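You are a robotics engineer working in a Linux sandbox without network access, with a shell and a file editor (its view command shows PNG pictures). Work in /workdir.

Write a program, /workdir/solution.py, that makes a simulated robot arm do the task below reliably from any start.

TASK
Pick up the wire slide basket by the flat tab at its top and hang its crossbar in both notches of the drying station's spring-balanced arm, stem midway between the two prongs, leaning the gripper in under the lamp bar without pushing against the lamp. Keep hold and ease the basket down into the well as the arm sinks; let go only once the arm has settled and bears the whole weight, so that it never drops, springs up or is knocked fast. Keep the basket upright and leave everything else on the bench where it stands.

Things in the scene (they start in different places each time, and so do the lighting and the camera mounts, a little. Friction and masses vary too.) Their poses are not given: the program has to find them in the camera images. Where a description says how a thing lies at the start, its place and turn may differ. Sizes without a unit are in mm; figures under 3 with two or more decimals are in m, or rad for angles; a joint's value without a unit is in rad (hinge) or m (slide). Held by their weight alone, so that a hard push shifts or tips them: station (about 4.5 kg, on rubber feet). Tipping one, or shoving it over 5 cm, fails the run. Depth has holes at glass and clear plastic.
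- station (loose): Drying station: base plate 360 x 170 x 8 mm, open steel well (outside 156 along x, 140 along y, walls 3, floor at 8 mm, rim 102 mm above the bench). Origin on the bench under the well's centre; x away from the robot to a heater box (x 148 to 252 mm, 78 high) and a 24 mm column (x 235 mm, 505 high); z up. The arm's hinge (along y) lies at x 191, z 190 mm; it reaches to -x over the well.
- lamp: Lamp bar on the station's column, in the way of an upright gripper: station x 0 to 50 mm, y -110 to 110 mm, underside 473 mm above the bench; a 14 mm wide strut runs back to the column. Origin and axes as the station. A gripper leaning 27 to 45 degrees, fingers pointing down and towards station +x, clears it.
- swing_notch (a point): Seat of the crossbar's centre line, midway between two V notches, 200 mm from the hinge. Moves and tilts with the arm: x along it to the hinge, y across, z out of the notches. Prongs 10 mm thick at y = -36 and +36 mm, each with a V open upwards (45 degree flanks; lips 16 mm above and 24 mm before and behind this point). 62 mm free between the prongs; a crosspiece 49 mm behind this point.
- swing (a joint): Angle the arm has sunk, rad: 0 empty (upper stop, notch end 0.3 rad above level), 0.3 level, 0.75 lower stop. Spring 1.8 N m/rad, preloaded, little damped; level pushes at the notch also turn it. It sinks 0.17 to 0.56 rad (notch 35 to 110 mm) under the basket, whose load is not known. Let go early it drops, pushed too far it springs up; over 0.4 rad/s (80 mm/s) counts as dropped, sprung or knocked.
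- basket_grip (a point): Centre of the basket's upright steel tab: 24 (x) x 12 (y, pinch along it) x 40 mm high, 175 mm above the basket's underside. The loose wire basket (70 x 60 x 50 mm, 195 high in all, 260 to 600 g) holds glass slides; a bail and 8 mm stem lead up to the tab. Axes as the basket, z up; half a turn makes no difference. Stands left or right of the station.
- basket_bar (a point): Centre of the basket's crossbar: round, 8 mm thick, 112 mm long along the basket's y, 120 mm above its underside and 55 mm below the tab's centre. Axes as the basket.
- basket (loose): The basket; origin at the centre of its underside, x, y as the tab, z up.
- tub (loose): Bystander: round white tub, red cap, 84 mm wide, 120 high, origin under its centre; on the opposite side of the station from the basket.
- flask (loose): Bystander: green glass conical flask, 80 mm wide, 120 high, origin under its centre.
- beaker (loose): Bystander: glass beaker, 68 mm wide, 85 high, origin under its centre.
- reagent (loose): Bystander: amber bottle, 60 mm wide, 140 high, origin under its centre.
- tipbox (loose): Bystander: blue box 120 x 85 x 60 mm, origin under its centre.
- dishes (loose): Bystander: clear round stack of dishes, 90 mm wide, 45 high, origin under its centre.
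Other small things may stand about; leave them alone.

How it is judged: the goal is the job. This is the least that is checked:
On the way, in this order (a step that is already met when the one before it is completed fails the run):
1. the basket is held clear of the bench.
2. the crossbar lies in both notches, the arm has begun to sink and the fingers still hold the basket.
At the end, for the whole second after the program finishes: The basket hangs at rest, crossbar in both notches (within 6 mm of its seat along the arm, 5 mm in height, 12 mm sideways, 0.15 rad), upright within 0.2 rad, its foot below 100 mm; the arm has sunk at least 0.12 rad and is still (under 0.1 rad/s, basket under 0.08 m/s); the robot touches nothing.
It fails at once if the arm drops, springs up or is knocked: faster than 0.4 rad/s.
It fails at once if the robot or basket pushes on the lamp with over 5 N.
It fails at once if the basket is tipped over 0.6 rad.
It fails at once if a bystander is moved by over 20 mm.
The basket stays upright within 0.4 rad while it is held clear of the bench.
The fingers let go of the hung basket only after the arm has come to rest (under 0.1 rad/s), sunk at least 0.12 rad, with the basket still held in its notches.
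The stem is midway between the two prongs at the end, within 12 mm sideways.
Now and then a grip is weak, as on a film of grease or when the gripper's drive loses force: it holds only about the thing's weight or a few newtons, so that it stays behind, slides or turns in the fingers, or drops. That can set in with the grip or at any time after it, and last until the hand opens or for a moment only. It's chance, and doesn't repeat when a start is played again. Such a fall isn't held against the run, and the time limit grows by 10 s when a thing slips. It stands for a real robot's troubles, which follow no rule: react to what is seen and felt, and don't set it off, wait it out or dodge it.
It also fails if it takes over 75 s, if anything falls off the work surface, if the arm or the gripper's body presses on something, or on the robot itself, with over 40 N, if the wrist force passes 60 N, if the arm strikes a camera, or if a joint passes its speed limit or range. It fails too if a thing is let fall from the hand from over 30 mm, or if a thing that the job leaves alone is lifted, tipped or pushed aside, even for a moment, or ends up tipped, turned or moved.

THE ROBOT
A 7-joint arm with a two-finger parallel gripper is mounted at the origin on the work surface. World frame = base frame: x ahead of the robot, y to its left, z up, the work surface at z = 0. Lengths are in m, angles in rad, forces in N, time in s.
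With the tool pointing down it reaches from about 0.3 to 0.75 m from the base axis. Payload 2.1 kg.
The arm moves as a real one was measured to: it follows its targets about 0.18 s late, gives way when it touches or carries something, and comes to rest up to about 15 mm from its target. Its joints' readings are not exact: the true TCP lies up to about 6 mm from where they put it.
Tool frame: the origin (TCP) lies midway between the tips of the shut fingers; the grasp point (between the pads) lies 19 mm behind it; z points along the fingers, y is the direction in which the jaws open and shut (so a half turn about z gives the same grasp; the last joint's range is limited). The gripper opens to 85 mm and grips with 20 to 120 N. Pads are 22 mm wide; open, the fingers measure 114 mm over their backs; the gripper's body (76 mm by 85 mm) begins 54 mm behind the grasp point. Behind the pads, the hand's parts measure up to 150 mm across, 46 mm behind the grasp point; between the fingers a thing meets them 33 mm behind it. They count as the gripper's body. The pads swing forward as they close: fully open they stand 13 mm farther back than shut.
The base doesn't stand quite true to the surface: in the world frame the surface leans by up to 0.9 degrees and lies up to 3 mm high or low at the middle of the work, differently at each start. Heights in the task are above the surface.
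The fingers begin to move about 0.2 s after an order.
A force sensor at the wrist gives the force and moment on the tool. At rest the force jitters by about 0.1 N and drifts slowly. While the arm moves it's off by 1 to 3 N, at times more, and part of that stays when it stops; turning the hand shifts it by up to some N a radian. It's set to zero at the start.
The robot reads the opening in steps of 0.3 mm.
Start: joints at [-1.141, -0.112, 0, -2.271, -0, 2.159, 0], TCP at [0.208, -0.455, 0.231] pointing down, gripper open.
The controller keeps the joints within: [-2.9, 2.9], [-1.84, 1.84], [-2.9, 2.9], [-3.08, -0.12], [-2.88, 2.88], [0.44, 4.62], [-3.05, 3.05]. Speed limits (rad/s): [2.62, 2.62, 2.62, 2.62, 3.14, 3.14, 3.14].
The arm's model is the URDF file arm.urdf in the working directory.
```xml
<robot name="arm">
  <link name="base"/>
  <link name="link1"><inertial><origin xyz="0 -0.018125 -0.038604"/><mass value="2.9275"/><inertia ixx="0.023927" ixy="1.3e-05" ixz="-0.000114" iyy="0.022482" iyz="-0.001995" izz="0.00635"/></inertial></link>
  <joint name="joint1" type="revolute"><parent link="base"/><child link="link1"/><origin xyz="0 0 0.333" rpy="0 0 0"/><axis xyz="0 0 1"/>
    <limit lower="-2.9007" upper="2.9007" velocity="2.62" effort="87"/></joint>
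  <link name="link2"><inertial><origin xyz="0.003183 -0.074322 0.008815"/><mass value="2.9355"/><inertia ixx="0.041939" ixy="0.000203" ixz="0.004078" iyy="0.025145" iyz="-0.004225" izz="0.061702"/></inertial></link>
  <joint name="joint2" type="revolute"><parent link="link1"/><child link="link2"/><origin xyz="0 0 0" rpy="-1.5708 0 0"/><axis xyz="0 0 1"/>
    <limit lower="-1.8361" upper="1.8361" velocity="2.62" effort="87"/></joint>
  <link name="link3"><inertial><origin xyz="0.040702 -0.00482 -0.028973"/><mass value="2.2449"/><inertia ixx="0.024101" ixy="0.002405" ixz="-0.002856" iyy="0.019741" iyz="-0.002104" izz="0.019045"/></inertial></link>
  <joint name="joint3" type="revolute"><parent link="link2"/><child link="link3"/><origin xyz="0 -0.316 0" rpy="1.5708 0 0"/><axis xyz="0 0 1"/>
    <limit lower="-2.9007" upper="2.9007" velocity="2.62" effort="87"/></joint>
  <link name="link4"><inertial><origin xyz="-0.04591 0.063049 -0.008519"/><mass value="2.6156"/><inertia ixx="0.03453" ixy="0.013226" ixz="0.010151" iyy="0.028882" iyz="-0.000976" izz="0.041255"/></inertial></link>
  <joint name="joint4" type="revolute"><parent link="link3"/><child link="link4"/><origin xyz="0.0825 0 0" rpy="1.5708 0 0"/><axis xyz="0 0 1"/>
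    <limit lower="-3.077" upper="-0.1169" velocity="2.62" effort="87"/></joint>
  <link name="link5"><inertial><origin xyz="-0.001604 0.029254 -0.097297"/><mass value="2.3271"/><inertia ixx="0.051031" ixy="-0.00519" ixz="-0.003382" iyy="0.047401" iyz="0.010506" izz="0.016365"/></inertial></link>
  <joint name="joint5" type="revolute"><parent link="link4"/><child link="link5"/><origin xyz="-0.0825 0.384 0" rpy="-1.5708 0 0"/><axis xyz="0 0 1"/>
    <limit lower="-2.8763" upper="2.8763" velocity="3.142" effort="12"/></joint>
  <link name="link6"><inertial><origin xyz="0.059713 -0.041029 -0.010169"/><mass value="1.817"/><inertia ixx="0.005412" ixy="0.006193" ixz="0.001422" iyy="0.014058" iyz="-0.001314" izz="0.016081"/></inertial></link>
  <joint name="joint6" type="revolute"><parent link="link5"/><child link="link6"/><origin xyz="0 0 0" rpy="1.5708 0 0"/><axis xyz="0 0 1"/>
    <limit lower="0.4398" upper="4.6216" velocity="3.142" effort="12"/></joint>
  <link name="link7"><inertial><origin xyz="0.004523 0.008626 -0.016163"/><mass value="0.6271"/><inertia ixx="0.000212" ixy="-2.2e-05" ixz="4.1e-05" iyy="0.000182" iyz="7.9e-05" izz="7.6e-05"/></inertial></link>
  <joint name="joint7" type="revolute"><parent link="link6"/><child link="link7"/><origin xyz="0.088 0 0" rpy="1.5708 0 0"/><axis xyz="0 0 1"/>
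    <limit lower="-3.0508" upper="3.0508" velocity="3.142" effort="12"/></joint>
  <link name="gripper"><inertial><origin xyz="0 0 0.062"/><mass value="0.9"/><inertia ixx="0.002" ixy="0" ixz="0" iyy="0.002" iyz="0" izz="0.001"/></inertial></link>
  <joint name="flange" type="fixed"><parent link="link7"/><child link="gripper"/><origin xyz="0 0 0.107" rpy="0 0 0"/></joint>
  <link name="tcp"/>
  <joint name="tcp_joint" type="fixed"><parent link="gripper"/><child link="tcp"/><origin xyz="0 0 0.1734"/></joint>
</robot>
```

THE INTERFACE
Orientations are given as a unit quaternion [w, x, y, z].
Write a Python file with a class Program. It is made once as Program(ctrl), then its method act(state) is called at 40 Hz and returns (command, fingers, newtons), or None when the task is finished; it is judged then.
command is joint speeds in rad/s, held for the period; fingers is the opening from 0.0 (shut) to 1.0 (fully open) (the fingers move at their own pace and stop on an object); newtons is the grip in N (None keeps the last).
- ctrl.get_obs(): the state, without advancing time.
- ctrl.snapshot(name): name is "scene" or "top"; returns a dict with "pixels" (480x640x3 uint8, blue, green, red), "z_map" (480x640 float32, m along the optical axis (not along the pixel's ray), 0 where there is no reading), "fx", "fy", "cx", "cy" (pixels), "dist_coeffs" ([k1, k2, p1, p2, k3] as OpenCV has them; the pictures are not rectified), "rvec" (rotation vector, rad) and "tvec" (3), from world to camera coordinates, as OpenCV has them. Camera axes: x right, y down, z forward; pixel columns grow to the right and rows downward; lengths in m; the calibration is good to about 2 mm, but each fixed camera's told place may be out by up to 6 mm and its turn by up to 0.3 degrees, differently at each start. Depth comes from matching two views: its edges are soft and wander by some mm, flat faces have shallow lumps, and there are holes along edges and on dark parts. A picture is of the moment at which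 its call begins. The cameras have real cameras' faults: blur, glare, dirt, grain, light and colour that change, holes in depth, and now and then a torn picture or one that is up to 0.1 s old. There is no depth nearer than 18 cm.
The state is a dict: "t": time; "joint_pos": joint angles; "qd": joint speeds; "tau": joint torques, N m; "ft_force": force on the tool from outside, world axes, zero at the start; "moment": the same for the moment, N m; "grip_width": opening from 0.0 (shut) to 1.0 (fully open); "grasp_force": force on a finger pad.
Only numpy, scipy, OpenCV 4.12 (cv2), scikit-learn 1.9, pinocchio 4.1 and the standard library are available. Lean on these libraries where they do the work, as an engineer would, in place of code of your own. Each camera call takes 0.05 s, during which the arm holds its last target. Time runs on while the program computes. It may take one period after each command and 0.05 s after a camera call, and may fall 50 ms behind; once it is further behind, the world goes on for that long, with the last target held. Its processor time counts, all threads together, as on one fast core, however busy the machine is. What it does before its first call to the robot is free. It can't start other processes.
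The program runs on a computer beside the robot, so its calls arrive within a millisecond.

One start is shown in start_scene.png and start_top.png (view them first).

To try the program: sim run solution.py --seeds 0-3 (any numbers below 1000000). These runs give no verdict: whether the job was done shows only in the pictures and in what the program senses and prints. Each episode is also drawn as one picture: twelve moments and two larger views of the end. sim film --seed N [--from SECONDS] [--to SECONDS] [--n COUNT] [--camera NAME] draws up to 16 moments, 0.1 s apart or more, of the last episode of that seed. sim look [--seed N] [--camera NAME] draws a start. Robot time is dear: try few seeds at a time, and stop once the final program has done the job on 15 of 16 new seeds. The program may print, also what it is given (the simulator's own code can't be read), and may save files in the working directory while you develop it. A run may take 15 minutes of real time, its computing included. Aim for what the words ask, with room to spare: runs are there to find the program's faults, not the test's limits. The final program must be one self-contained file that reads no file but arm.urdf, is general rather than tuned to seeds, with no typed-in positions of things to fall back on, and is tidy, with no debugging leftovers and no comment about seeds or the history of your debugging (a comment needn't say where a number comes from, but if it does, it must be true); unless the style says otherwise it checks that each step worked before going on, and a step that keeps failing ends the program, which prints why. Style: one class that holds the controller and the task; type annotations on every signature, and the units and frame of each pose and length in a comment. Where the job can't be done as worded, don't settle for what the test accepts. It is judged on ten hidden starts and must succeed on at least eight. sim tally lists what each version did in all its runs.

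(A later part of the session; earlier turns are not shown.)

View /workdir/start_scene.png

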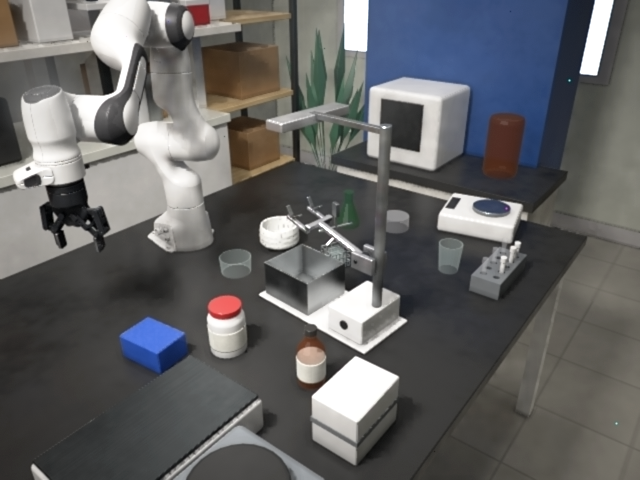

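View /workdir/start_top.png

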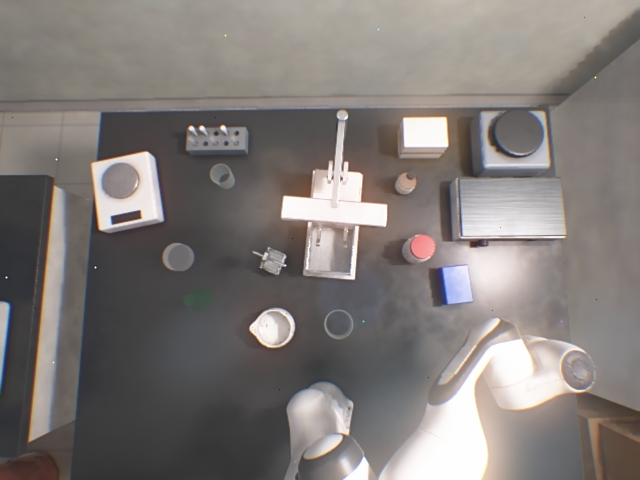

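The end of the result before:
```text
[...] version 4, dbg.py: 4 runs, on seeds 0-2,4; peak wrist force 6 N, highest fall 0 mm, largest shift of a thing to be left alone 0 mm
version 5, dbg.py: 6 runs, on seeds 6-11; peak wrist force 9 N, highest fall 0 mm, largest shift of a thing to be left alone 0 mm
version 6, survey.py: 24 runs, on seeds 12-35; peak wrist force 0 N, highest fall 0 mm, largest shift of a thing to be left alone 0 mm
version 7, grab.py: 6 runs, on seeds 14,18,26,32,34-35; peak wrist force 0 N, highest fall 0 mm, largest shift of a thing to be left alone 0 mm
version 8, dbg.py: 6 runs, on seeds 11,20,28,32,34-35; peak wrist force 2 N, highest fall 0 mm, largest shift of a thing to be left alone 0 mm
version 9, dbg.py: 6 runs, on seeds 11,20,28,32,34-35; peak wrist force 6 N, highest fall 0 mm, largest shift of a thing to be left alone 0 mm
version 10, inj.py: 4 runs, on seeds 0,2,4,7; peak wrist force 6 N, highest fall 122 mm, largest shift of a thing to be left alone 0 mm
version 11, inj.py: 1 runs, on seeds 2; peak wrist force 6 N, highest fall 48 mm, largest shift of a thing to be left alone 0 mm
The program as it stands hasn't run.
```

```bash
cd /workdir && sed -n 272,520p solution.py
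```

```bash
cd /workdir && sed -n 520,722p solution.py; cat dbg_tail.py
```

```text
        """Close slowly; if one pad meets the tab early, centre the hand rather than shove the basket."""
        centred = False
        while self.opening > 0.0 and self.state["grasp_force"] < 5.0:
            gap = self.state["grip_width"] * FULL_OPENING - TAB_THICKNESS
            if not centred and gap > 0.011 and self.state["grasp_force"] > 0.1:
                centred = True
                self.opening = gap + TAB_THICKNESS + 0.006
                yield from self.wait(0.1)
                across = self.rotation(self.pose[3], 0.0)[:, 1]
                hand = self.hand_frame().rotation
                pushed = np.cross(self.sensed(0.1)[3:], hand[:, 2]) @ self.station.rotation @ across
                yield from self.move([self.pose + np.r_[np.sign(pushed) * gap / 2 * across, 0.0, 0.0]], 0.05)
                yield from self.wait(0.2)
            self.opening = max(self.opening - (0.05 if self.opening > 0.04 else 0.025) * DT, 0.0)
            yield
        self.opening = 0.0
        yield from self.wait(0.4)

    def hang(self, carry: list[Array]) -> Step:
        """Take the pinched basket along hand poses to the lane, then onto the arm until the arm
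        bears it. Returns what went wrong, or None."""
        home = self.pose.copy()                       # hand pose at which the tab was pinched
        route = [pose + np.r_[home[:2] - carry[0][:2], 0, 0, 0] for pose in carry[1:-1]]

        def must_stop() -> bool:
            over_home = np.linalg.norm(self.pose[:2] - home[:2]) < 0.01
            return self.is_lost() or (over_home and not self.is_firm())

        self.payload = 4.0                            # N, a middling load until it is felt
        yield from self.move([home + [0, 0, 0.018, 0, 0]], 0.04, must_stop)
        yield from self.wait(0.5)
        self.weight = self.payload = self.felt_weight(0.25)
        if self.weight < 1.5 or not (yield from self.move(route + carry[-1:], 0.15 * self.pace, must_stop)):
            yield from self.set_down([], home)
            return "the grip did not hold"

        for _ in range(3):
            yield from self.wait(0.6)
            self.weight = self.payload = self.felt_weight(0.25)
            offset = self.find_bar_offset()
            if self.is_lost():
                return "the basket fell from the fingers"
            if offset is None:
                break
            free = yield from self.enter_notches(offset)
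            if free is not None and (yield from self.ease_down(offset, free)):
                return None
            if self.is_lost():
                return "the basket slid from the fingers"
            yield from self.leave_notches(offset)
        yield from self.set_down(route[::-1], home)
        return "the basket does not sit true in the fingers, or did not find the notches"

    def enter_notches(self, offset: Array) -> Step:
        """Carry the crossbar into the notches; `offset` as for `entry`. Returns the sensor's reading
        with the basket hanging free, or None if it slipped or touched before it was past the lips."""
        free, pinch, bumped = self.sensed(0.25), self.state["grasp_force"], self.bump_watch(0.7)

        def must_stop() -> bool:
            upset = bumped() or abs(self.state["grasp_force"] - pinch) > 0.2 * pinch
            return self.is_lost() or (upset and self.pose[0] + offset[0] < -0.01)

        if not (yield from self.move(self.entry(offset), 0.025, must_stop)):
            yield from self.wait(0.2)
            return None
        yield from self.wait(0.6)
        fresh = self.sensed(0.3)
        untouched = np.linalg.norm((fresh - free)[3:]) < 0.06 and abs(fresh[2] - free[2]) < 0.8
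        return fresh if untouched else free

    def leave_notches(self, offset: Array) -> Step:
        """Let the arm rise slowly and take the basket back to the lane; `offset` as for `entry`."""
        sink = self.sink_at(self.pose[2] + offset[2])
        if sink > 0.0:
            yield from self.move([np.r_[self.seat(s) - offset, 0.0, self.lean]
                                  for s in np.linspace(sink, 0.0, 5)], 0.025)
        self.payload = self.weight
        out = [pose for pose in self.entry(offset)[::-1] if sink > 0.0 or pose[0] < self.pose[0] + 0.002]
        yield from self.move(out + [self.lane()], 0.025)

    def ease_down(self, offset: Array, free: Array) -> Step:
        """Sink with the arm until it bears the whole weight. False if it does not take it up.

        The hand follows the notches' arc, yielding along x and in yaw so that the crossbar finds
        the bottom of both Vs. `offset` is as for `entry`, `free` as `enter_notches` returns it.
        """
        # The force reading wanders and the moment depends on where the tab sits; together they do better.
        self.weight += 0.6 * np.clip(self.empty_force - free[2] - self.weight, -0.7, 0.7)
        height = self.pose[2] + offset[2]             # m, of the crossbar as wanted
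        balance = self.seat(0.17)[2]                  # m, height at which the arm should bear it all
        shift, yaw = 0.0, 0.0                         # m along x and rad, yielded so far
        speed = 0.0                                   # m/s, downwards
        near = calm = 0.0                             # s spent near, and steadily at, the balance
        for _ in range(round(18.0 / DT)):
            push, lift, twist = self.notch_load(free, 0.15)
            actual = self.station.actInv(self.hand_frame().translation)[2] + offset[2]
            sink = self.sink_at(actual)
            lift += push * np.tan(ARM_LEVEL - sink)   # a level push loads the spring too
            rest = self.weight - lift
            touching = lift > 0.7 and actual < self.seat(0.0)[2] + 0.01
            if touching:
                balance += (actual - rest / NOTCH_RATE - balance) * DT / 0.7
                # The last terms keep the tracking from fighting the Vs.
                shift += (np.clip(0.002 * push, -0.004, 0.004) - 2.5 * self.behind[0]) * DT
                yaw += (0.05 * twist - 2.5 * self.behind[5]) * DT
            wanted = np.clip((height - balance) / 0.6, -0.008, 0.022 if touching else 0.010)
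            speed += np.clip(wanted - speed, -0.05 * DT, 0.03 * DT)
            height -= speed * DT
            bar = np.r_[self.seat(self.sink_at(height))[0] + shift, 0.0, height]
            self.pose = np.r_[bar - offset, yaw, self.lean]
            self.payload = np.clip(rest, 0.0, self.weight)

            sprung = NOTCH_RATE * ARM_LENGTH * sink   # N, the spring's share beyond its preload
            astray = abs(shift) > 0.015 or abs(yaw) > 0.12 or sink > 0.66
            if astray or not -1.0 < lift - sprung < 3.5 or not self.is_pinching():
                return False
            near += DT * (abs(actual - balance) < 0.005)
            give = 1.0 + 0.4 * max(near - 2.0, 0.0)   # friction in the joints can forbid a finer rest
            poised = abs(actual - balance) < 0.002 * give and abs(push) < 0.15 * self.weight * give
            calm = calm + DT if touching and poised else 0.0
            if calm > 0.5:
                return sink > 0.12
            yield
        return False

    def let_go(self) -> Step:
        """Hold still, let the pinch die away so slowly that nothing jolts, draw back and look.
        Returns what went wrong, or None."""
        self.frozen = True
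        yield from self.wait(0.6)
        self.opening = self.state["grip_width"] * FULL_OPENING - 0.0003
        light = 0.0                                   # s since the pinch became light
        for _ in range(round(12.0 / DT)):
            pinch = self.state["grasp_force"]
            if pinch < 0.02:
                break
            light += DT * (pinch < 1.5)
            self.opening += (2.8e-5 * pinch + min(2e-5 * np.exp(light), 0.002)) * DT
            yield
        yield from self.wait(0.3)
        self.frozen = False
        yield from self.retreat([])
        return None if self.find_hung_basket(self.look()) is not None else "the basket is not seen in the notches"

    def set_down(self, route: list[Array], home: Array) -> Step:
        """Take the basket, if still held, back along hand poses and stand it where `home` took it."""
        if not self.is_pinching():
            return
        hover = home[2] + 0.045                       # m, allows for a tab that has slid down
        route = [np.r_[pose[:2], max(pose[2], hover), pose[3:]] for pose in route]
        route.append(np.r_[home[:2], hover if route else min(hover, self.pose[2]), home[3:]])
        if (yield from self.move(route, 0.12, self.is_lost)):
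            yield from self.move([home], 0.025, lambda: self.felt_weight(0.1) < 0.3 * self.weight)

    def retreat(self, approach: list[Array]) -> Step:
        """Open the fingers and withdraw: along their length at the station, else by the way they came."""
        self.opening = OPENING
        self.payload = 0.0
        yield from self.wait(0.7)
        if self.over_well(self.pose):
            yield from self.move([self.backed(self.pose, 0.06)], 0.07)
        elif self.pose[2] < approach[-3][2] + 0.02:
            clear, ready, grip = approach[-3:]
            free = np.r_[self.pose[:2] + ready[:2] - grip[:2], max(self.pose[2], ready[2]), self.pose[3:]]
            yield from self.move([free, clear, np.r_[clear[:2], max(clear[2], 0.29), clear[3:]]], 0.12)
        yield from self.wait(0.3)

    def find_again(self) -> Step:
        """Look for the basket from where the hand is, and if need be from out of the cameras' way."""
        basket = self.find_basket(self.look(), CLEARLY_SEEN)
        if basket is None:
            side = 1.0 if self.pose[1] > 0.05 else -1.0
            back = np.r_[min(self.pose[0], FRONT), self.pose[1], 0.32, self.pose[3:]]
            aside = np.r_[self.station.actInv(np.array([0.3, 0.45 * side, CARRY])), 0.8 * side, 0.3]
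            yield from self.move([back, self.lane(side * max(abs(self.pose[1]), 0.25)), aside], 0.3)
            yield from self.wait(0.3)
            basket = self.find_basket(self.look())
        return basket

    # ------------------------------------------------------------------ touch

    def moment_per_length(self) -> Array:
        """Moment, world axes, of 1 N of weight 1 m along the fingers from the sensor."""
        return np.cross(self.hand_frame().rotation[:, 2], -UP)

    def sensed(self, seconds: float) -> Array:
        """Mean force (N) and moment (N m, less the hand's own) of the last moments, world axes."""
        return np.mean(list(self.readings)[-round(seconds / DT):], axis=0)

    def felt_weight(self, seconds: float) -> float:
        """N hanging from the grasp point, by the moment, which is far steadier than the force."""
        arm = SENSOR_BACK * self.moment_per_length()
        return float(self.sensed(seconds)[3:] @ arm / (arm @ arm))

    def notch_load(self, free: Array, seconds: float) -> Array:
        """Load on the crossbar beyond the reading `free`, station axes: N along x and z, N m about z."""
        change = self.sensed(seconds) - free
        force, moment = change.reshape(2, 3) @ self.station.rotation
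        ahead, below = SENSOR_BACK * np.sin(self.lean), SENSOR_BACK * np.cos(self.lean) + TAB_ABOVE_BAR
        trust = np.array([1 / 0.25, 1 / 0.25, 1 / 0.02])      # 1/N, 1/N, 1/(N m)
        rows = np.array([[1.0, 0.0], [0.0, 1.0], [-below, -ahead]]) * trust[:, None]
        planar = np.linalg.lstsq(rows, trust * [force[0], force[2], moment[1]], rcond=None)[0]
        return np.r_[planar, moment[2] - ahead * force[1]]

    def bump_watch(self, newtons: float) -> Callable[[], bool]:
        """A test for a push at the fingertips of more than about `newtons` beyond the present."""
        free = self.sensed(0.2)

        def bumped() -> bool:
            force, moment = np.linalg.norm((self.sensed(0.1) - free).reshape(2, 3), axis=1)
            return force > newtons + 3.0 or moment > newtons * SENSOR_BACK
        return bumped

    def is_pinching(self) -> bool:
        """Whether the pads stand a tab's thickness apart."""
        return abs(self.state["grip_width"] * FULL_OPENING - TAB_THICKNESS) < 0.003

    def is_firm(self) -> bool:
        """Whether the tab is pinched with about the force that was ordered."""
        return self.is_pinching() and self.state["grasp_force"] > 0.8 * GRIP

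    def is_lost(self) -> bool:
        """Whether both the tab and the weight have gone from the hand."""
        return not self.is_pinching() and self.felt_weight(0.15) < 1.0

    # ------------------------------------------------------------------ motion

    @staticmethod
    def rotation(yaw: float, pitch: float) -> Array:
        """The matrix of a turn by `yaw` rad about z and then `pitch` rad about the turned y."""
        return pin.rpy.rpyToMatrix(0.0, float(pitch), float(yaw))

    @staticmethod
    def seat(sink: float) -> Array:
        """The crossbar's seat, m in the station frame, with the arm sunk by `sink` rad."""
        return HINGE + ARM_LENGTH * np.array([-np.cos(ARM_LEVEL - sink), 0.0, np.sin(ARM_LEVEL - sink)])

    @staticmethod
    def sink_at(height: float) -> float:
        """The arm's sink, rad, that puts the seat at `height` m above the bench."""
        return max(ARM_LEVEL - float(np.arcsin(np.clip((height - HINGE[2]) / ARM_LENGTH, -1, 1))), 0.0)

    def backed(self, pose: Array, distance: float) -> Array:
        """The hand pose `distance` m back along the fingers."""
        return pose + np.r_[distance * self.rotation(pose[3], -pose[4])[:, 2], 0.0, 0.0]

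    def hand_frame(self, q: Optional[Array] = None) -> pin.SE3:
        """Tool frame moved to the grasp point, m in the world, at joint angles `q` or as measured."""
        pin.framesForwardKinematics(self.model, self.data, np.asarray(self.state["joint_pos"] if q is None else q))
```

```text
        pin.framesForwardKinematics(self.model, self.data, np.asarray(self.state["joint_pos"] if q is None else q))
        return self.data.oMf[self.tcp] * pin.SE3(np.eye(3), -GRASP_BACK * UP)

    def wait(self, seconds: float) -> Step:
        for _ in range(round(seconds / DT)):
            yield

    def settle(self) -> Step:
        """Wait, up to 1.5 s, for the hand to reach its pose and come to rest."""
        yield from self.wait(0.5)
        for _ in range(round(1.0 / DT)):
            if np.linalg.norm(self.station.actInv(self.hand_frame().translation) - self.pose[:3]) < 0.0015:
                break
            yield

    def trace(self, route: list[Array], spacing: float) -> Iterator[tuple[Array, Array]]:
        """Hand poses about `spacing` m apart, from the present one along a route, with their joint angles."""
        start, q = self.pose, self.q_wanted[-1]
        yield start, q
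        for goal in route:
            count = int(np.linalg.norm((goal - start) * POSE_SCALE) / spacing) + 1
            for pose in np.linspace(start, goal, count + 1)[1:]:
                q = self.joints_for(pose, q)
                yield pose, q
            start = goal

    def room_along(self, route: list[Array], floor: float) -> float:
        """Least gap, m, between the wrist and the station along a route of hand poses; 0 if it is
        under `floor` m or the arm cannot follow the route."""
        room, before = np.inf, self.q_wanted[-1]
        for pose, q in self.trace(route, 0.012):
            miss = np.linalg.norm(self.station.actInv(self.hand_frame(q).translation) - pose[:3])
            boxes = TALL_PARTS[:-1] if self.over_well(pose) else TALL_PARTS   # the arm is the goal there
            for joint, balls in WRIST_BALLS.items():
                link = self.station.actInv(self.data.oMi[joint])
                centres = (balls[:, :3] @ link.rotation.T + link.translation)[:, None]
                gaps = np.linalg.norm(centres - np.clip(centres, boxes[:, 0], boxes[:, 1]), axis=2)
                room = min(room, (gaps - balls[:, 3:]).min())
            if room < floor or miss > 0.003 or np.abs(q - before).max() > 0.3 or abs(q[2]) > 1.7:
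                return 0.0
            before = q
        return room

    def move(self, route: list[Array], speed: float, stop: Optional[Callable[[], bool]] = None) -> Step:
        """Pass through hand poses at `speed` m/s, or slower where a joint would race, rounding the
        corners. False if `stop` came true."""
        knots, joints = map(np.array, zip(*self.trace(route, 0.008)))
        times = np.r_[0.0, np.cumsum(np.maximum(np.linalg.norm(np.diff(knots, axis=0) * POSE_SCALE, axis=1) / speed,
                                                np.abs(np.diff(joints, axis=0)).max(axis=1) / 0.9) + 1e-6)]
        window = np.hanning(29)
        margin = len(window) // 2 * DT
        ticks = np.arange(-margin, times[-1] + margin + DT, DT)
        path = np.column_stack([np.interp(ticks, times, column) for column in knots.T])
        for pose in convolve1d(path, window / window.sum(), axis=0, mode="nearest"):
            if stop is not None and stop():
                return False
            self.pose = pose
            yield
        return True

    def joints_for(self, pose: Array, q: Array) -> Array:
        """Joint angles near `q` for a hand pose; the spare freedom draws the elbow to its place."""
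        turn = self.rotation(pose[3], -pose[4]) @ np.diag([1.0, -1.0, -1.0])
        goal = self.station * pin.SE3(turn, pose[:3] + GRASP_BACK * turn[:, 2])
        for first in (True, False, False):
            jacobian = pin.computeFrameJacobian(self.model, self.data, q, self.tcp, pin.LOCAL_WORLD_ALIGNED)
            now = pin.updateFramePlacement(self.model, self.data, self.tcp)
            error = np.r_[goal.translation - now.translation, pin.log3(goal.rotation @ now.rotation.T)]
            inverse = jacobian.T @ np.linalg.inv(jacobian @ jacobian.T + 1e-4 * np.eye(6))
            step = inverse @ error
            if first:
                unwind = np.array([0, 0, 2.5 * (self.elbow - q[2]), 0, -0.3 * q[4], 0, 0])
                step += (unwind - inverse @ jacobian @ unwind) * min(np.abs(step).max(), 0.1)
            q = q + step
        return np.clip(q, self.model.lowerPositionLimit + 0.07, self.model.upperPositionLimit - 0.07)

    def track(self) -> Array:
        """Joint speeds, rad/s, that keep the soft arm on its pose against friction and payload."""
        if self.frozen:
            return np.zeros(7)
        q = self.joints_for(self.pose, self.q_wanted[-1])
        self.travel_sign = np.clip(self.travel_sign + (q - self.q_wanted[-1]) / 0.002, -1.0, 1.0)
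        self.q_wanted.append(q)

        flange, tcp = (pin.computeFrameJacobian(self.model, self.data, q, frame, pin.LOCAL_WORLD_ALIGNED).copy()
                       for frame in (self.flange, self.tcp))
        stiffness = JOINT_STIFFNESS + flange.T @ FLANGE_STIFFNESS @ flange
        self.braced += (self.payload - self.braced) * DT / 0.4
        brace = np.linalg.solve(stiffness, JOINT_FRICTION * self.travel_sign + self.braced * tcp[2])
        error = self.q_wanted[0] - self.state["joint_pos"]
        self.behind = ((tcp @ error).reshape(2, 3) @ self.station.rotation).ravel()
        self.q_trim = np.clip(self.q_trim + 2.6 * DT * np.clip(error, -0.01, 0.01), -0.06, 0.06)
        target = np.clip(q + brace + self.q_trim + 0.35 * error,
                         self.model.lowerPositionLimit + 0.02, self.model.upperPositionLimit - 0.02)
        speeds = np.clip((target - self.q_sent) / DT, -1.8, 1.8)
        self.q_sent = self.q_sent + speeds * DT
        return speeds

    # ------------------------------------------------------------------ sight

    def depth_points(self, name: str) -> tuple[Array, pin.SE3]:
        """Points (m, camera frame) from the median of three depth maps, and the camera's told
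        frame in the world."""
        shots = [self.ctrl.snapshot(name) for _ in range(3)]
        shot = shots[0]
        lens = self.lens[name] = np.array([[shot["fx"], 0, shot["cx"]], [0, shot["fy"], shot["cy"]], [0, 0, 1.0]])
        maps = cv2.initUndistortRectifyMap(lens, np.asarray(shot["dist_coeffs"]), None, lens,
                                           shot["z_map"].shape[::-1], cv2.CV_32FC1)
        depth = cv2.remap(np.sort([s["z_map"] for s in shots], axis=0)[1], *maps, cv2.INTER_NEAREST)
        rows, columns = np.indices(depth.shape)
        self.clouds[name] = np.dstack([(columns - shot["cx"]) / shot["fx"] * depth,
                                       (rows - shot["cy"]) / shot["fy"] * depth, depth])
        told = pin.SE3(pin.exp3(np.ravel(shot["rvec"])), np.ravel(shot["tvec"])).inverse()
        return self.clouds[name][depth > 0], told

    @staticmethod
    def view(points: Array, camera: pin.SE3) -> View:
        """Camera-frame points, m, in the frame in which the camera stands at `camera`."""
        return points @ camera.rotation.T + camera.translation, camera.translation.copy()

    def look(self) -> list[View]:
        """Both cameras' views in the station frame."""
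        return [self.view(self.depth_points(name)[0], self.to_station[name]) for name in CAMERAS]

    @staticmethod
    def within(points: Array, low: Any, high: Any) -> Array:
        """The points inside a box with corners `low` and `high`, m, all in one frame."""
        return points[((points > low) & (points < high)).all(axis=1)]

    @staticmethod
    def grid(low: Any, high: Any) -> Array:
        """Points about 2 mm apart that fill a line or face with corners `low` and `high`, m."""
        axes = [np.linspace(a, b, round(abs(b - a) / 0.002) + 1) for a, b in zip(low, high)]
        return np.stack(np.meshgrid(*axes), axis=-1).reshape(-1, 3)

    def faces(self, low: Any, high: Any, eye: Array, axes: tuple[int, ...], inside: bool = False) -> Array:
        """Points on those faces of a box, square to `axes`, that are turned to `eye`; m, one frame."""
        parts = [np.empty((0, 3))]
        for axis in axes:
            for level, outwards in ((low[axis], -1), (high[axis], 1)):
                if ((eye[axis] - level) * outwards > 0) != inside:
                    parts.append(self.grid(*(np.where(np.arange(3) == axis, level, c) for c in (low, high))))
        return np.vstack(parts)

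    def find_bench(self, points: Array) -> pin.SE3:
        """The bench as a frame in the world, m: a plane fitted to world points."""
        middle = np.array([0.5, 0.0, 0.0])            # m, of the arm's working range
        near = self.within(points - middle, [-0.3, -0.45, -0.04], [0.35, 0.45, 0.04])[::4]
        if len(near) < 500:
            raise RuntimeError("the bench is not seen")
        rows = np.c_[near[:, :2], np.ones(len(near))]
        plane = np.array([0.0, 0.0, np.median(near[:, 2])])
        for band in (0.012, 0.006, 0.004, 0.003):
            on = np.abs(rows @ plane - near[:, 2]) < band
            plane = np.linalg.lstsq(rows[on], near[on, 2], rcond=None)[0]
        return pin.SE3(pin.exp3(np.array([plane[1], -plane[0], 0.0])), middle + plane[2] * UP)

    def find_lamp(self, points: Array) -> Array:
        """Rough station [x m, y m, yaw] from the lamp's top; points from above, bench frame."""
        top = self.within(points, [-0.17, -0.27, LAMP_TOP - 0.012], [0.45, 0.27, LAMP_TOP + 0.012])[:, :2]
        if len(top) < 500:
            raise RuntimeError("the station's lamp is not seen")
        crowd = cKDTree(top).query_ball_point(top, 0.022, return_length=True)
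        bar = top[crowd > 0.85 * np.percentile(crowd, 80)]
        for _ in range(4):
            centre = bar.mean(axis=0)
            across = np.linalg.svd(bar - centre, full_matrices=False)[2][1]
            across *= np.sign(across[0])
            bar = top[(np.abs((top - centre) @ across) < 0.03) & (np.linalg.norm(top - centre, axis=1) < 0.13)]
        return np.r_[centre - 0.025 * across, np.arctan2(across[1], across[0])]

    def fit_station(self, view: View, guess: Array) -> pin.SE3:
        """The station frame, m, in the bench frame of a view, from a guess at [x m, y m, yaw]."""
        start = pin.SE3(self.rotation(guess[2], 0.0), np.r_[guess[:2], 0.0])
        points = self.within((view[0] - start.translation) @ start.rotation, [-0.1, -0.13, 0.016], [0.28, 0.13, 0.51])
        eye = start.actInv(view[1])
        facing = np.arctan2(eye[1], eye[0] - 0.235) + np.linspace(-1.5, 1.5, 19)
        tree = cKDTree(np.vstack([
            self.faces([-0.078, -0.070, WELL_FLOOR], [0.078, 0.070, 0.102], eye, (0, 1)),
            self.faces([-0.075, -0.067, WELL_FLOOR], [0.075, 0.067, 0.102], eye, (0, 1), inside=True),
            self.faces([0.148, -0.075, WELL_FLOOR], [0.252, 0.075, 0.078], eye, (0, 1, 2)),
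            self.faces([0.0, -0.110, 0.473], [0.050, 0.110, LAMP_TOP], eye, (0, 1, 2)),
            *(self.grid([x, y, 0.078], [x, y, 0.505])
              for x, y in zip(0.235 + 0.012 * np.cos(facing), 0.012 * np.sin(facing)))]))
        points = points[np.isfinite(tree.query(points, distance_upper_bound=0.015)[0])]
        if len(points) < 1000:
            raise RuntimeError("the station is not seen")
        points = points[::len(points) // 3000 + 1]

        def gaps(move: Array) -> Array:
            return tree.query((points - np.r_[move[:2], 0.0]) @ self.rotation(move[2], 0.0))[0]
        move = self.minimise(gaps, np.array([0.001, 0.001, 0.008]))
        if np.median(gaps(move)) > 0.003:
            raise RuntimeError("the station does not fit its model")
        return start * pin.SE3(self.rotation(move[2], 0.0), np.r_[move[:2], 0.0])

    @staticmethod
    def minimise(gaps: Callable[[Array], Array], step: Array) -> Array:
        """The parameters, from zero, that shrink `gaps` (m); each `step` moves points about 1 mm."""
        def slopes(x: Array) -> Array:
            return np.column_stack([gaps(x + d) - gaps(x - d) for d in np.diag(step / 2)]) / step
        return least_squares(gaps, np.zeros(len(step)), slopes, loss="cauchy", f_scale=0.0025,
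                             x_scale=step * 3, xtol=1e-3, ftol=1e-5, max_nfev=25).x

import pickle as _pk, os as _os
np.set_printoptions(precision=4,suppress=True,linewidth=170)
_Base=Program
class _C:
    def __init__(s,c):s.c=c;s.shots=[]
    def snapshot(s,n):
        r=s.c.snapshot(n);s.shots.append((n,r));return r
class Program(_Base):
    def __init__(s,c):
        super().__init__(_C(c));s.log=[];s.name=None;s.n=0
    def tag(s):
        g=s.task;t=[]
        while g is not None and hasattr(g,'gi_code'): t.append(g.gi_code.co_name);g=g.gi_yieldfrom
        return '/'.join(t[2:])
    def save(s): _pk.dump(s.log,open(f'data/{s.name}_log.pkl','wb'))
    def act(s,st):
        r=super().act(st)
        if s.name is None: s.name='r%d'%(s.station.translation[0]*1e5);print('name',s.name,s.station.translation,pin.rpy.matrixToRpy(s.station.rotation))
        h=s.station.inverse()*s.hand_frame()
        if s.pose is not None: s.log.append(dict(st,p=h.translation.copy(),R=h.rotation.copy(),pose=s.pose.copy(),behind=s.behind[:3],op=s.opening,tag=s.tag(),rd=s.readings[-1],fw=s.felt_weight(DT),W=s.weight,hm=s.hand_moment,Rs=s.station.rotation.copy()))
        if s.ctrl.shots:
            _pk.dump(dict({n:[k for m,k in s.ctrl.shots if m==n] for n in CAMERAS},st=st,to=s.to_station,station=s.station),open(f'data/{s.name}_{s.n}.pkl','wb'));s.n+=1;s.ctrl.shots.clear()
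        if r is None:
            room=[]
            for l in s.log:
                s.hand_frame(l['joint_pos']);g=9
                for j,B in WRIST_BALLS.items():
                    k=s.station.actInv(s.data.oMi[j]);c=(B[:,:3]@k.rotation.T+k.translation)[:,None];g=min(g,(np.linalg.norm(c-np.clip(c,TALL_PARTS[:3,0],TALL_PARTS[:3,1]),axis=2)-B[:,3:]).min())
                room.append(g)
            Q=np.array([l['joint_pos'] for l in s.log]);print('room %.3f at %.1f'%(min(room),s.log[np.argmin(room)]['t']),'q4min %.2f'%Q[:,3].min())
        if r is None or len(s.log)%80==0: s.save()
        return r
    def find_basket(s,*v):
        b=super().find_basket(*v);print('basket',b);return b
    def plan(s,b):
        a,c=super().plan(b);print('plan lean %.0f'%np.degrees(s.lean),'elbow',s.elbow,'pace',s.pace,c[2]-c[0],'skew %.2f'%(c[0][3]-b[3]));return a,c
    def find_bar_offset(s):
        b=super().find_bar_offset();print('t %.1f offset'%s.state['t'],b,'fit',s.lastfit,'W %.2f'%s.weight,'F',s.sensed(.25)[:3],'hm %.3f'%s.hand_moment);return b
    def fit_basket(s,*a):
        s.lastfit=super().fit_basket(*a);return s.lastfit
    def find_hung_basket(s,v):
        b=super().find_hung_basket(v);print('hung',b,None if b is None else (s.sink_at(b[2]),b[:3]-s.seat(s.sink_at(b[2]))));return b
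    def ease_down(s,o,f):
        r=yield from super().ease_down(o,f);b=s.station.actInv(s.hand_frame().translation)+o;k=s.sink_at(b[2]);print('t %.1f eased'%s.state['t'],r,'sink %.3f'%k,'off',b-s.seat(k),'yaw %.3f W %.2f'%(s.pose[3],s.weight));return r
    def let_go(s):
        s.pre=s.sensed(.4);return (yield from super().let_go())
    def retreat(s,a):
        if not a: print('t %.1f residual'%s.state['t'],s.pre-s.sensed(.25))
        yield from super().retreat(a)
    def enter_notches(s,o):
        n=len(s.log);r=yield from super().enter_notches(o);M=np.array([l['rd'][3:] for l in s.log[n:]]);d=np.linalg.norm(np.diff(M,axis=0),axis=1);print('entered',r is not None,'maxdev %.3f'%np.linalg.norm(M-M[0],axis=1).max(),'jolt %.3f'%d.max(),s.log[n+d.argmax()]['p']+o-s.seat(0));return r
```

```bash
cd /workdir && time sim run solution.py --seeds 100-103
```

```text
seed 100: ran (41.33 s, 0.76 s of it while the program computed)
  peaks (forces smoothed over 0.04 s; joint_speed as a share of its limit): {'wrist_N': 5.96, 'joint_speed': 0.31}
  printed:
    The basket hangs on the arm.
seed 101: ran (38.67 s, 0.74 s of it while the program computed)
  peaks (forces smoothed over 0.04 s; joint_speed as a share of its limit): {'wrist_N': 6.36, 'joint_speed': 0.3}
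  printed:
    The basket hangs on the arm.
seed 102: ran (4.54 s, 2.94 s of it while the program computed)
  peaks (forces smoothed over 0.04 s; joint_speed as a share of its limit): {'wrist_N': 0.07, 'joint_speed': 0.0}
  printed:
    Stopped: no way to the basket is clear of the station and within the arm's reach
seed 103: ran (46.27 s, 1.07 s of it while the program computed)
  peaks (forces smoothed over 0.04 s; joint_speed as a share of its limit): {'wrist_N': 4.97, 'joint_speed': 0.37}
  printed:
    The basket hangs on the arm.
seed 100 drawn, picture: /workdir/pics/film_71_100.png
seed 101 drawn, picture: /workdir/pics/film_71_101.png
seed 103 drawn, picture: /workdir/pics/film_71_103.png
4 run

real	0m42.755s
user	0m0.020s
sys	0m0.010s
```

```bash
cd /workdir && sim look --seed 102; sim look --seed 102 --camera top; cat grab.py; cat pl3.py; ls
```

View /workdir/pics/film_71_100.png

```text
picture: /workdir/pics/look_2.png
picture: /workdir/pics/look_3.png
import numpy as np, pickle
class Program:
    def __init__(s, ctrl): s.c=ctrl
    def act(s, st):
        d={'st':st}
        for n in ('top','scene'): d[n]=[s.c.snapshot(n) for _ in range(3)]
        fn='data/g%d.pkl'%(d['top'][0]['tvec'][2]*1e6);pickle.dump(d,open(fn,'wb'));print(fn)
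from solution import *
import sys,time
np.set_printoptions(precision=3,suppress=True,linewidth=170)
rng=np.random.default_rng(int(sys.argv[1]));n=0;fixed=[(.55,.05,-.05,.125,.192,.43),(.55,.02,.05,.135,.157,0),(.585,.034,-.12,.128,-.222,-.19),(.543,.096,-.23,-.177,.097,-.19),(.535,-.092,.225,-.065,.246,-.15),(.551,.022,.015,.044,.158,.275)] if sys.argv[1]=='0' else []
LE=[]
while n<90:
    st=np.array([rng.uniform(.455,.6),rng.uniform(-.13,.14),rng.uniform(-.25,.25)]);S=pin.SE3(Program.rotation(st[2],0),np.r_[st[:2],0])
    w=np.array([rng.uniform(.39,.69),rng.uniform(.13,.38)*rng.choice([-1,1]),.12]);b=np.r_[S.actInv(w),rng.uniform(-.7,.7)-st[2],0]
    fx=bool(fixed)
    if fixed: f=fixed.pop();st=np.array(f[:3]);S=pin.SE3(Program.rotation(st[2],0),np.r_[st[:2],0]);b=np.array([f[3],f[4],.12,f[5],0])
    elif abs(b[1])<.155 and b[0]>-.17 or abs(b[1])<.09:continue
    n+=1;p=Program(None);p.is_bare=lambda *a:True;q=np.array([-1.141,-.112,0,-2.271,0,2.159,0]);p.state=dict(joint_pos=q);p.q_wanted.append(q);p.station=S;h=S.inverse()*p.hand_frame();p.pose=np.r_[h.translation,np.arctan2(h.rotation[1,0],h.rotation[0,0]),0]
    t=time.process_time()
    try:a,c=p.plan(b)
    except RuntimeError as e: print('FAIL',st,b[[0,1,3]],S.act(b[:3])[:2],'%.1f'%(time.process_time()-t));continue
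    t=time.process_time()-t;r=p.room_along(a+c[1:],0);P,Q=map(np.array,zip(*p.trace(a+c[1:],.008)));tr=np.abs(np.diff(Q,axis=0)).max(1)
    LE.append(p.lean)
    if fx or r<.025 or c[2][2]<.25 or tr.max()>.2:print('fix' if fx else '   ',st,b[[0,1,3]],'room %.3f t %.2f'%(r,t),'elbow',p.elbow,c[2]-c[0],'%.0f'%np.degrees(p.lean),'maxstep %.2f'%tr.max(),'skew %.2f'%(c[0][3]-b[3]),'entry %.3f'%p.room_along(a+c[1:]+p.entry(-.055*UP),0))
print(np.unique(np.degrees(LE),return_counts=True))
arm.urdf
data
dbg.py
dbg_tail.py
exp1.py
grab.py
inj.py
inj_tail.py
l0.txt
l1.txt
l2.txt
lib.py
log_a.txt
log_b.txt
log_c.txt
log_d.txt
mk.sh
off.py
off2.py
off3.py
off4.py
pics
pl.py
pl2.py
pl3.py
pl4.py
plant.py
rec.py
solution.py
start_scene.png
start_top.png
survey.py
v1.py
v10.py
v2.py
v3.py
v4.py
v5.py
v6.py
v7.py
v8.py
v9.py
```

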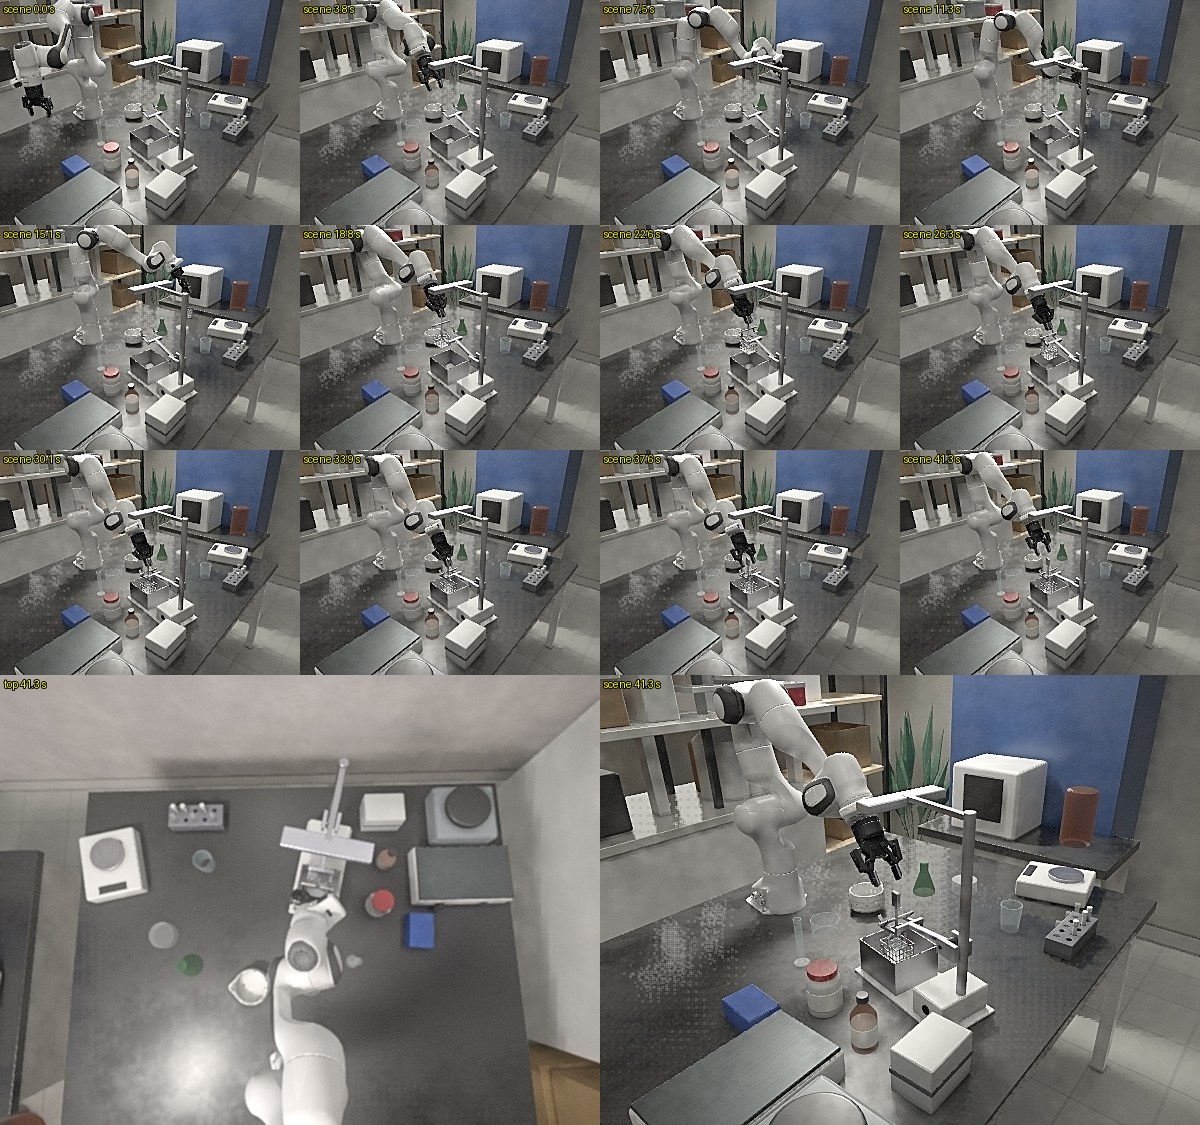

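View /workdir/pics/look_2.png

View /workdir/pics/look_3.png

```bash
cd /workdir && sim run grab.py --seeds 102; cat off4.py; cat off.py
```

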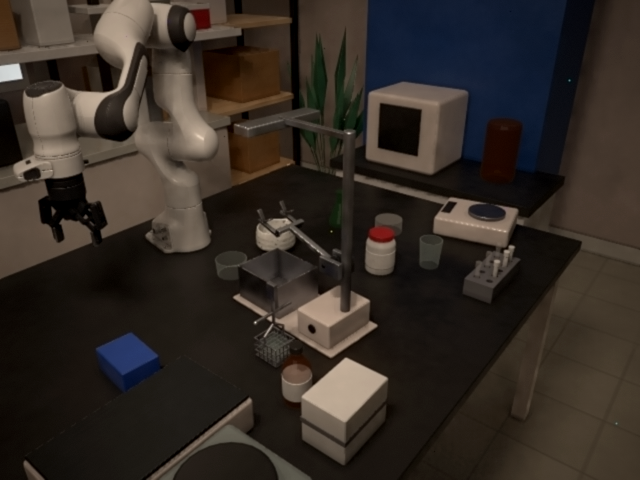

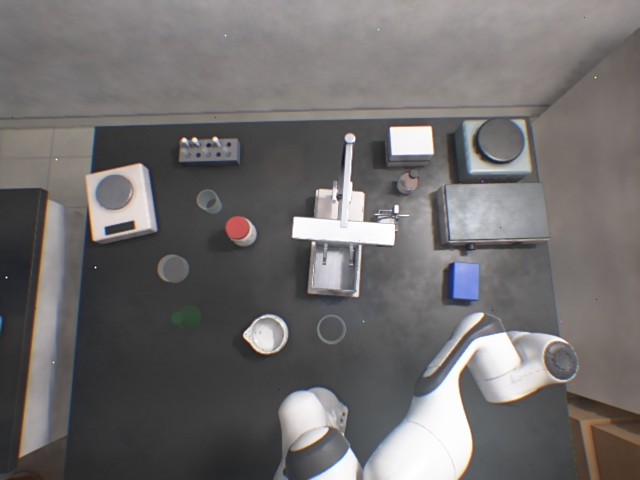

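```text
seed 102: ran (1.6 s)
  peaks (forces smoothed over 0.04 s; joint_speed as a share of its limit): {'wrist_N': 0.07, 'joint_speed': 0.0}
  printed:
    data/g1234918.pkl
1 run
from off import *
import glob
for f in sorted(glob.glob('data/r*_[1-9].pkl')):
    d=pickle.load(open(f,'rb'));p=Program(C(d));p.state=d['st'];p.to_station=d['to'];p.station=d['station'];v=p.look();b=p.find_hung_basket(v)
    n=[np.count_nonzero(abs(p.within(P,[.01,-.05,max(.225,(b[2] if b is not None else 0)+.04)],[.06,.05,.275])[:,1])>.02) for P,_ in v]
    print(f,'%.0f'%d['st']['t'],b,n,p.find_standing_basket(v,SEEN) if b is None and 'r55896' in f else '')
import pickle,numpy as np,time,sys,cv2
from solution import *
np.set_printoptions(precision=4,suppress=True,linewidth=160)
class C:
    def __init__(s,d):s.d=d;s.i=0
    def snapshot(s,n):s.i+=1;return s.d[n][s.i%len(s.d[n])]
def overlay(p,d,pose,h=55):
    o=[]
    for n in CAMERAS:
        s=d[n][0];K=np.array([[s['fx'],0,s['cx']],[0,s['fy'],s['cy']],[0,0,1]]);T=p.to_station[n].inverse()
        pr=lambda P:cv2.projectPoints(P,cv2.Rodrigues(T.rotation)[0],T.translation,K,s['dist_coeffs'])[0][:,0]
        B=p.basket_parts();B=np.vstack([B['bar'],B['stem'],B['body'][:37],[[x,y,z] for x in(-.012,.012) for y in(-.006,.006) for z in(.035,.075)],[[x,y,z] for x in(-.035,.035) for y in(-.03,.03) for z in(-.12,-.07)]])
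        U=pr(B@p.rotation(pose[3],pose[4]).T+pose[:3]);c=pr(pose[None,:3]-[0,0,.02])[0].astype(int)
        hh=h if n=='scene' else 30
        im=np.mean([k['pixels'] for k in d[n]],0).astype('u1')[c[1]-hh:c[1]+hh,c[0]-32:c[0]+32];im=cv2.resize(im,None,fx=5,fy=5,interpolation=cv2.INTER_CUBIC)
        V=pr(np.array([p.seat(0)+[0,y,0]+np.array([x,0,z])@p.rotation(0,.3).T for y in(-.036,.036) for x,z in((-.024,.016),(0,-.007),(.024,.016))]))
        for W,col in((U,(0,0,255)),(V,(0,255,0))):
            for u in W: cv2.circle(im,tuple(((u-c+[32,hh]+.5)*5).astype(int)),1+(col[1]>0),col,-1)
        o.append(im)
    return np.vstack(o)
if __name__=='__main__':
  O=[]
  for i in range(6):
    d=pickle.load(open(f'data/s{i}.pkl','rb'));p=Program(C(d));p.state=d['st'];t=time.process_time();v=p.find_station();t1=time.process_time();b=p.find_basket(v)
    print(i,p.station.translation,pin.rpy.matrixToRpy(p.station.rotation),b,p.station.act(b[:3]),p.seen_share(p.around(v,b[:3],.12,.085),b,('tab','bar')),t1-t,time.process_time()-t1,p.find_hung_basket(v));O.append(overlay(p,d,b))
  cv2.imwrite('pics/a.png',np.hstack(O))
  d=pickle.load(open(f'data/e1_start.pkl','rb'));p=Program(C(d));p.state=d['st'];p.find_station()
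  d=pickle.load(open(f'data/e1_stage.pkl','rb'));p.ctrl.d=d;p.state=d['st'];t=time.process_time();print(p.find_bar_offset(),time.process_time()-t)
```

```bash
cd /workdir && cat > off5.py <<'E'
from off import *
d=pickle.load(open(sys.argv[1],'rb'));p=Program(C(d));p.state=d['st'];q=np.array(d['st']['joint_pos']);p.q_wanted.append(q)
b=p.survey();print(p.station.translation,pin.rpy.matrixToRpy(p.station.rotation),b,p.station.act(b[:3]))
cv2.imwrite('pics/a.png',overlay(p,d,b))
side=np.sign(b[1])
slides=[l*np.array([-np.cos(a),side*np.sin(a)]) for l in (.06,.11,.16) for a in (.7,0,1.4)]
print([p.is_bare(b,s) for s in slides])
def det(route):
    out=[];before=p.q_wanted[-1]
    for pose,q in p.trace(route,.012):
        miss=np.linalg.norm(p.station.actInv(p.hand_frame(q).translation)-pose[:3]);g=[]
        for j,B in WRIST_BALLS.items():
            k=p.station.actInv(p.data.oMi[j]);c=(B[:,:3]@k.rotation.T+k.translation)[:,None];g.append((np.linalg.norm(c-np.clip(c,TALL_PARTS[:3,0],TALL_PARTS[:3,1]),axis=2)-B[:,3:]).min(1))
        g=np.concatenate(g);out.append((g.min(),g.argmin(),miss,abs(q-before).max(),*pose));before=q
    return np.array(out)
R=[]
for skew,slide,swing,lean,elbow in product((0,.35),[None]+slides,(None,.5),LEANS,ELBOWS):
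    p.lean,p.elbow=lean,elbow;a,c=p.bench_routes(b-[0,0,0,side*skew,0],slide,swing);o=det(a+c[1:]);i=o[:,0].argmin()
    R.append((o[i,0],str((skew,slide,swing,round(np.degrees(lean)),elbow)),o[i,1],o[:,2].max(),o[:,3].max(),o[i,4:]))
R.sort(key=lambda r:-r[0])
for r in R[:25]:print('%.3f'%r[0],r[1],r[2],'%.3f %.2f'%r[3:5],r[5])
E
python off5.py data/g1234918.pkl
```

```text
[ 0.4553 -0.0647 -0.0004] [ 0.012   0.0001 -0.0934] [ 0.1672 -0.1636  0.12    0.0309  0.    ] [ 0.6064 -0.2445  0.1176]
[np.True_, np.True_, np.True_, np.True_, np.True_, np.True_, np.True_, np.True_, np.False_]
0.030 (0, array([-0.16, -0.  ]), None, 43, -1.2) 2.0 0.016 0.09 [ 0.1672 -0.1636  0.2     0.0309  0.7505]
0.020 (0, array([-0.11, -0.  ]), None, 43, -1.2) 11.0 0.013 0.09 [ 0.0572 -0.1636  0.352   0.0309  0.7505]
0.014 (0.35, array([-0.16, -0.  ]), None, 43, -1.2) 1.0 0.016 0.06 [ 0.1672 -0.1636  0.2     0.3809  0.7505]
0.013 (0, array([-0.0841, -0.0709]), None, 43, -1.2) 2.0 0.015 0.09 [ 0.1672 -0.1636  0.2     0.0309  0.7505]
0.012 (0, array([-0.16, -0.  ]), None, 37, -1.2) 7.0 0.000 0.11 [ 0.1672 -0.1636  0.2     0.0309  0.6458]
0.012 (0, array([-0.11, -0.  ]), None, 37, -1.2) 7.0 0.000 0.11 [ 0.1672 -0.1636  0.2     0.0309  0.6458]
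0.012 (0, array([-0.16, -0.  ]), 0.5, 37, -1.2) 7.0 0.000 0.12 [ 0.1672 -0.1636  0.2     0.0309  0.6458]
0.012 (0, array([-0.11, -0.  ]), 0.5, 37, -1.2) 7.0 0.000 0.12 [ 0.1672 -0.1636  0.2     0.0309  0.6458]
0.012 (0, array([-0.0841, -0.0709]), None, 37, -1.2) 7.0 0.000 0.12 [ 0.1672 -0.1636  0.2     0.0309  0.6458]
0.012 (0, array([-0.1224, -0.1031]), None, 37, -1.2) 7.0 0.000 0.12 [ 0.1672 -0.1636  0.2     0.0309  0.6458]
0.012 (0, array([-0.16, -0.  ]), 0.5, 43, -1.2) 2.0 0.017 0.10 [ 0.1672 -0.1636  0.2     0.0309  0.7505]
0.011 (0.35, array([-0.16, -0.  ]), 0.5, 43, -1.2) 1.0 0.016 0.06 [ 0.1672 -0.1636  0.2     0.3809  0.7505]
0.011 (0, array([-0.16, -0.  ]), None, 37, -0.7) 2.0 0.000 0.12 [ 0.1672 -0.1636  0.2     0.0309  0.6458]
0.011 (0.35, array([-0.11, -0.  ]), None, 43, -1.2) 1.0 0.015 0.06 [ 0.1672 -0.1636  0.2     0.3809  0.7505]
0.010 (0, array([-0.1224, -0.1031]), None, 43, -1.2) 2.0 0.017 0.09 [ 0.1672 -0.1636  0.2     0.0309  0.7505]
0.009 (0, array([-0.11, -0.  ]), None, 37, -0.7) 2.0 0.000 0.13 [ 0.1672 -0.1636  0.2     0.0309  0.6458]
0.009 (0, array([-0.06, -0.  ]), None, 43, -1.2) 9.0 0.011 0.09 [ 0.1072 -0.1636  0.3406  0.0309  0.7505]
0.008 (0, array([-0.06, -0.  ]), 0.5, 37, -1.2) 2.0 0.000 0.12 [ 0.1672 -0.1636  0.2     0.0309  0.6458]
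0.008 (0, array([-0.11, -0.  ]), 0.5, 43, -1.2) 2.0 0.017 0.09 [ 0.1672 -0.1636  0.2     0.0309  0.7505]
0.008 (0.35, array([-0.11, -0.  ]), 0.5, 43, -1.2) 1.0 0.015 0.06 [ 0.1672 -0.1636  0.2     0.3809  0.7505]
0.006 (0, array([-0.1224, -0.1031]), 0.5, 37, -1.2) 2.0 0.000 0.12 [ 0.1672 -0.1636  0.2     0.0309  0.6458]
0.006 (0.35, array([-0.06, -0.  ]), None, 43, -1.2) 1.0 0.014 0.07 [ 0.1672 -0.1636  0.2     0.3809  0.7505]
0.005 (0, array([-0.0841, -0.0709]), 0.5, 37, -1.2) 2.0 0.000 0.12 [ 0.1672 -0.1636  0.2     0.0309  0.6458]
0.005 (0, array([-0.06, -0.  ]), None, 37, -1.2) 9.0 0.000 0.11 [ 0.1072 -0.1636  0.3292  0.0309  0.6458]
0.005 (0, array([-0.16, -0.  ]), None, 33, -1.2) 7.0 0.000 0.13 [ 0.1672 -0.1636  0.2     0.0309  0.576 ]
```

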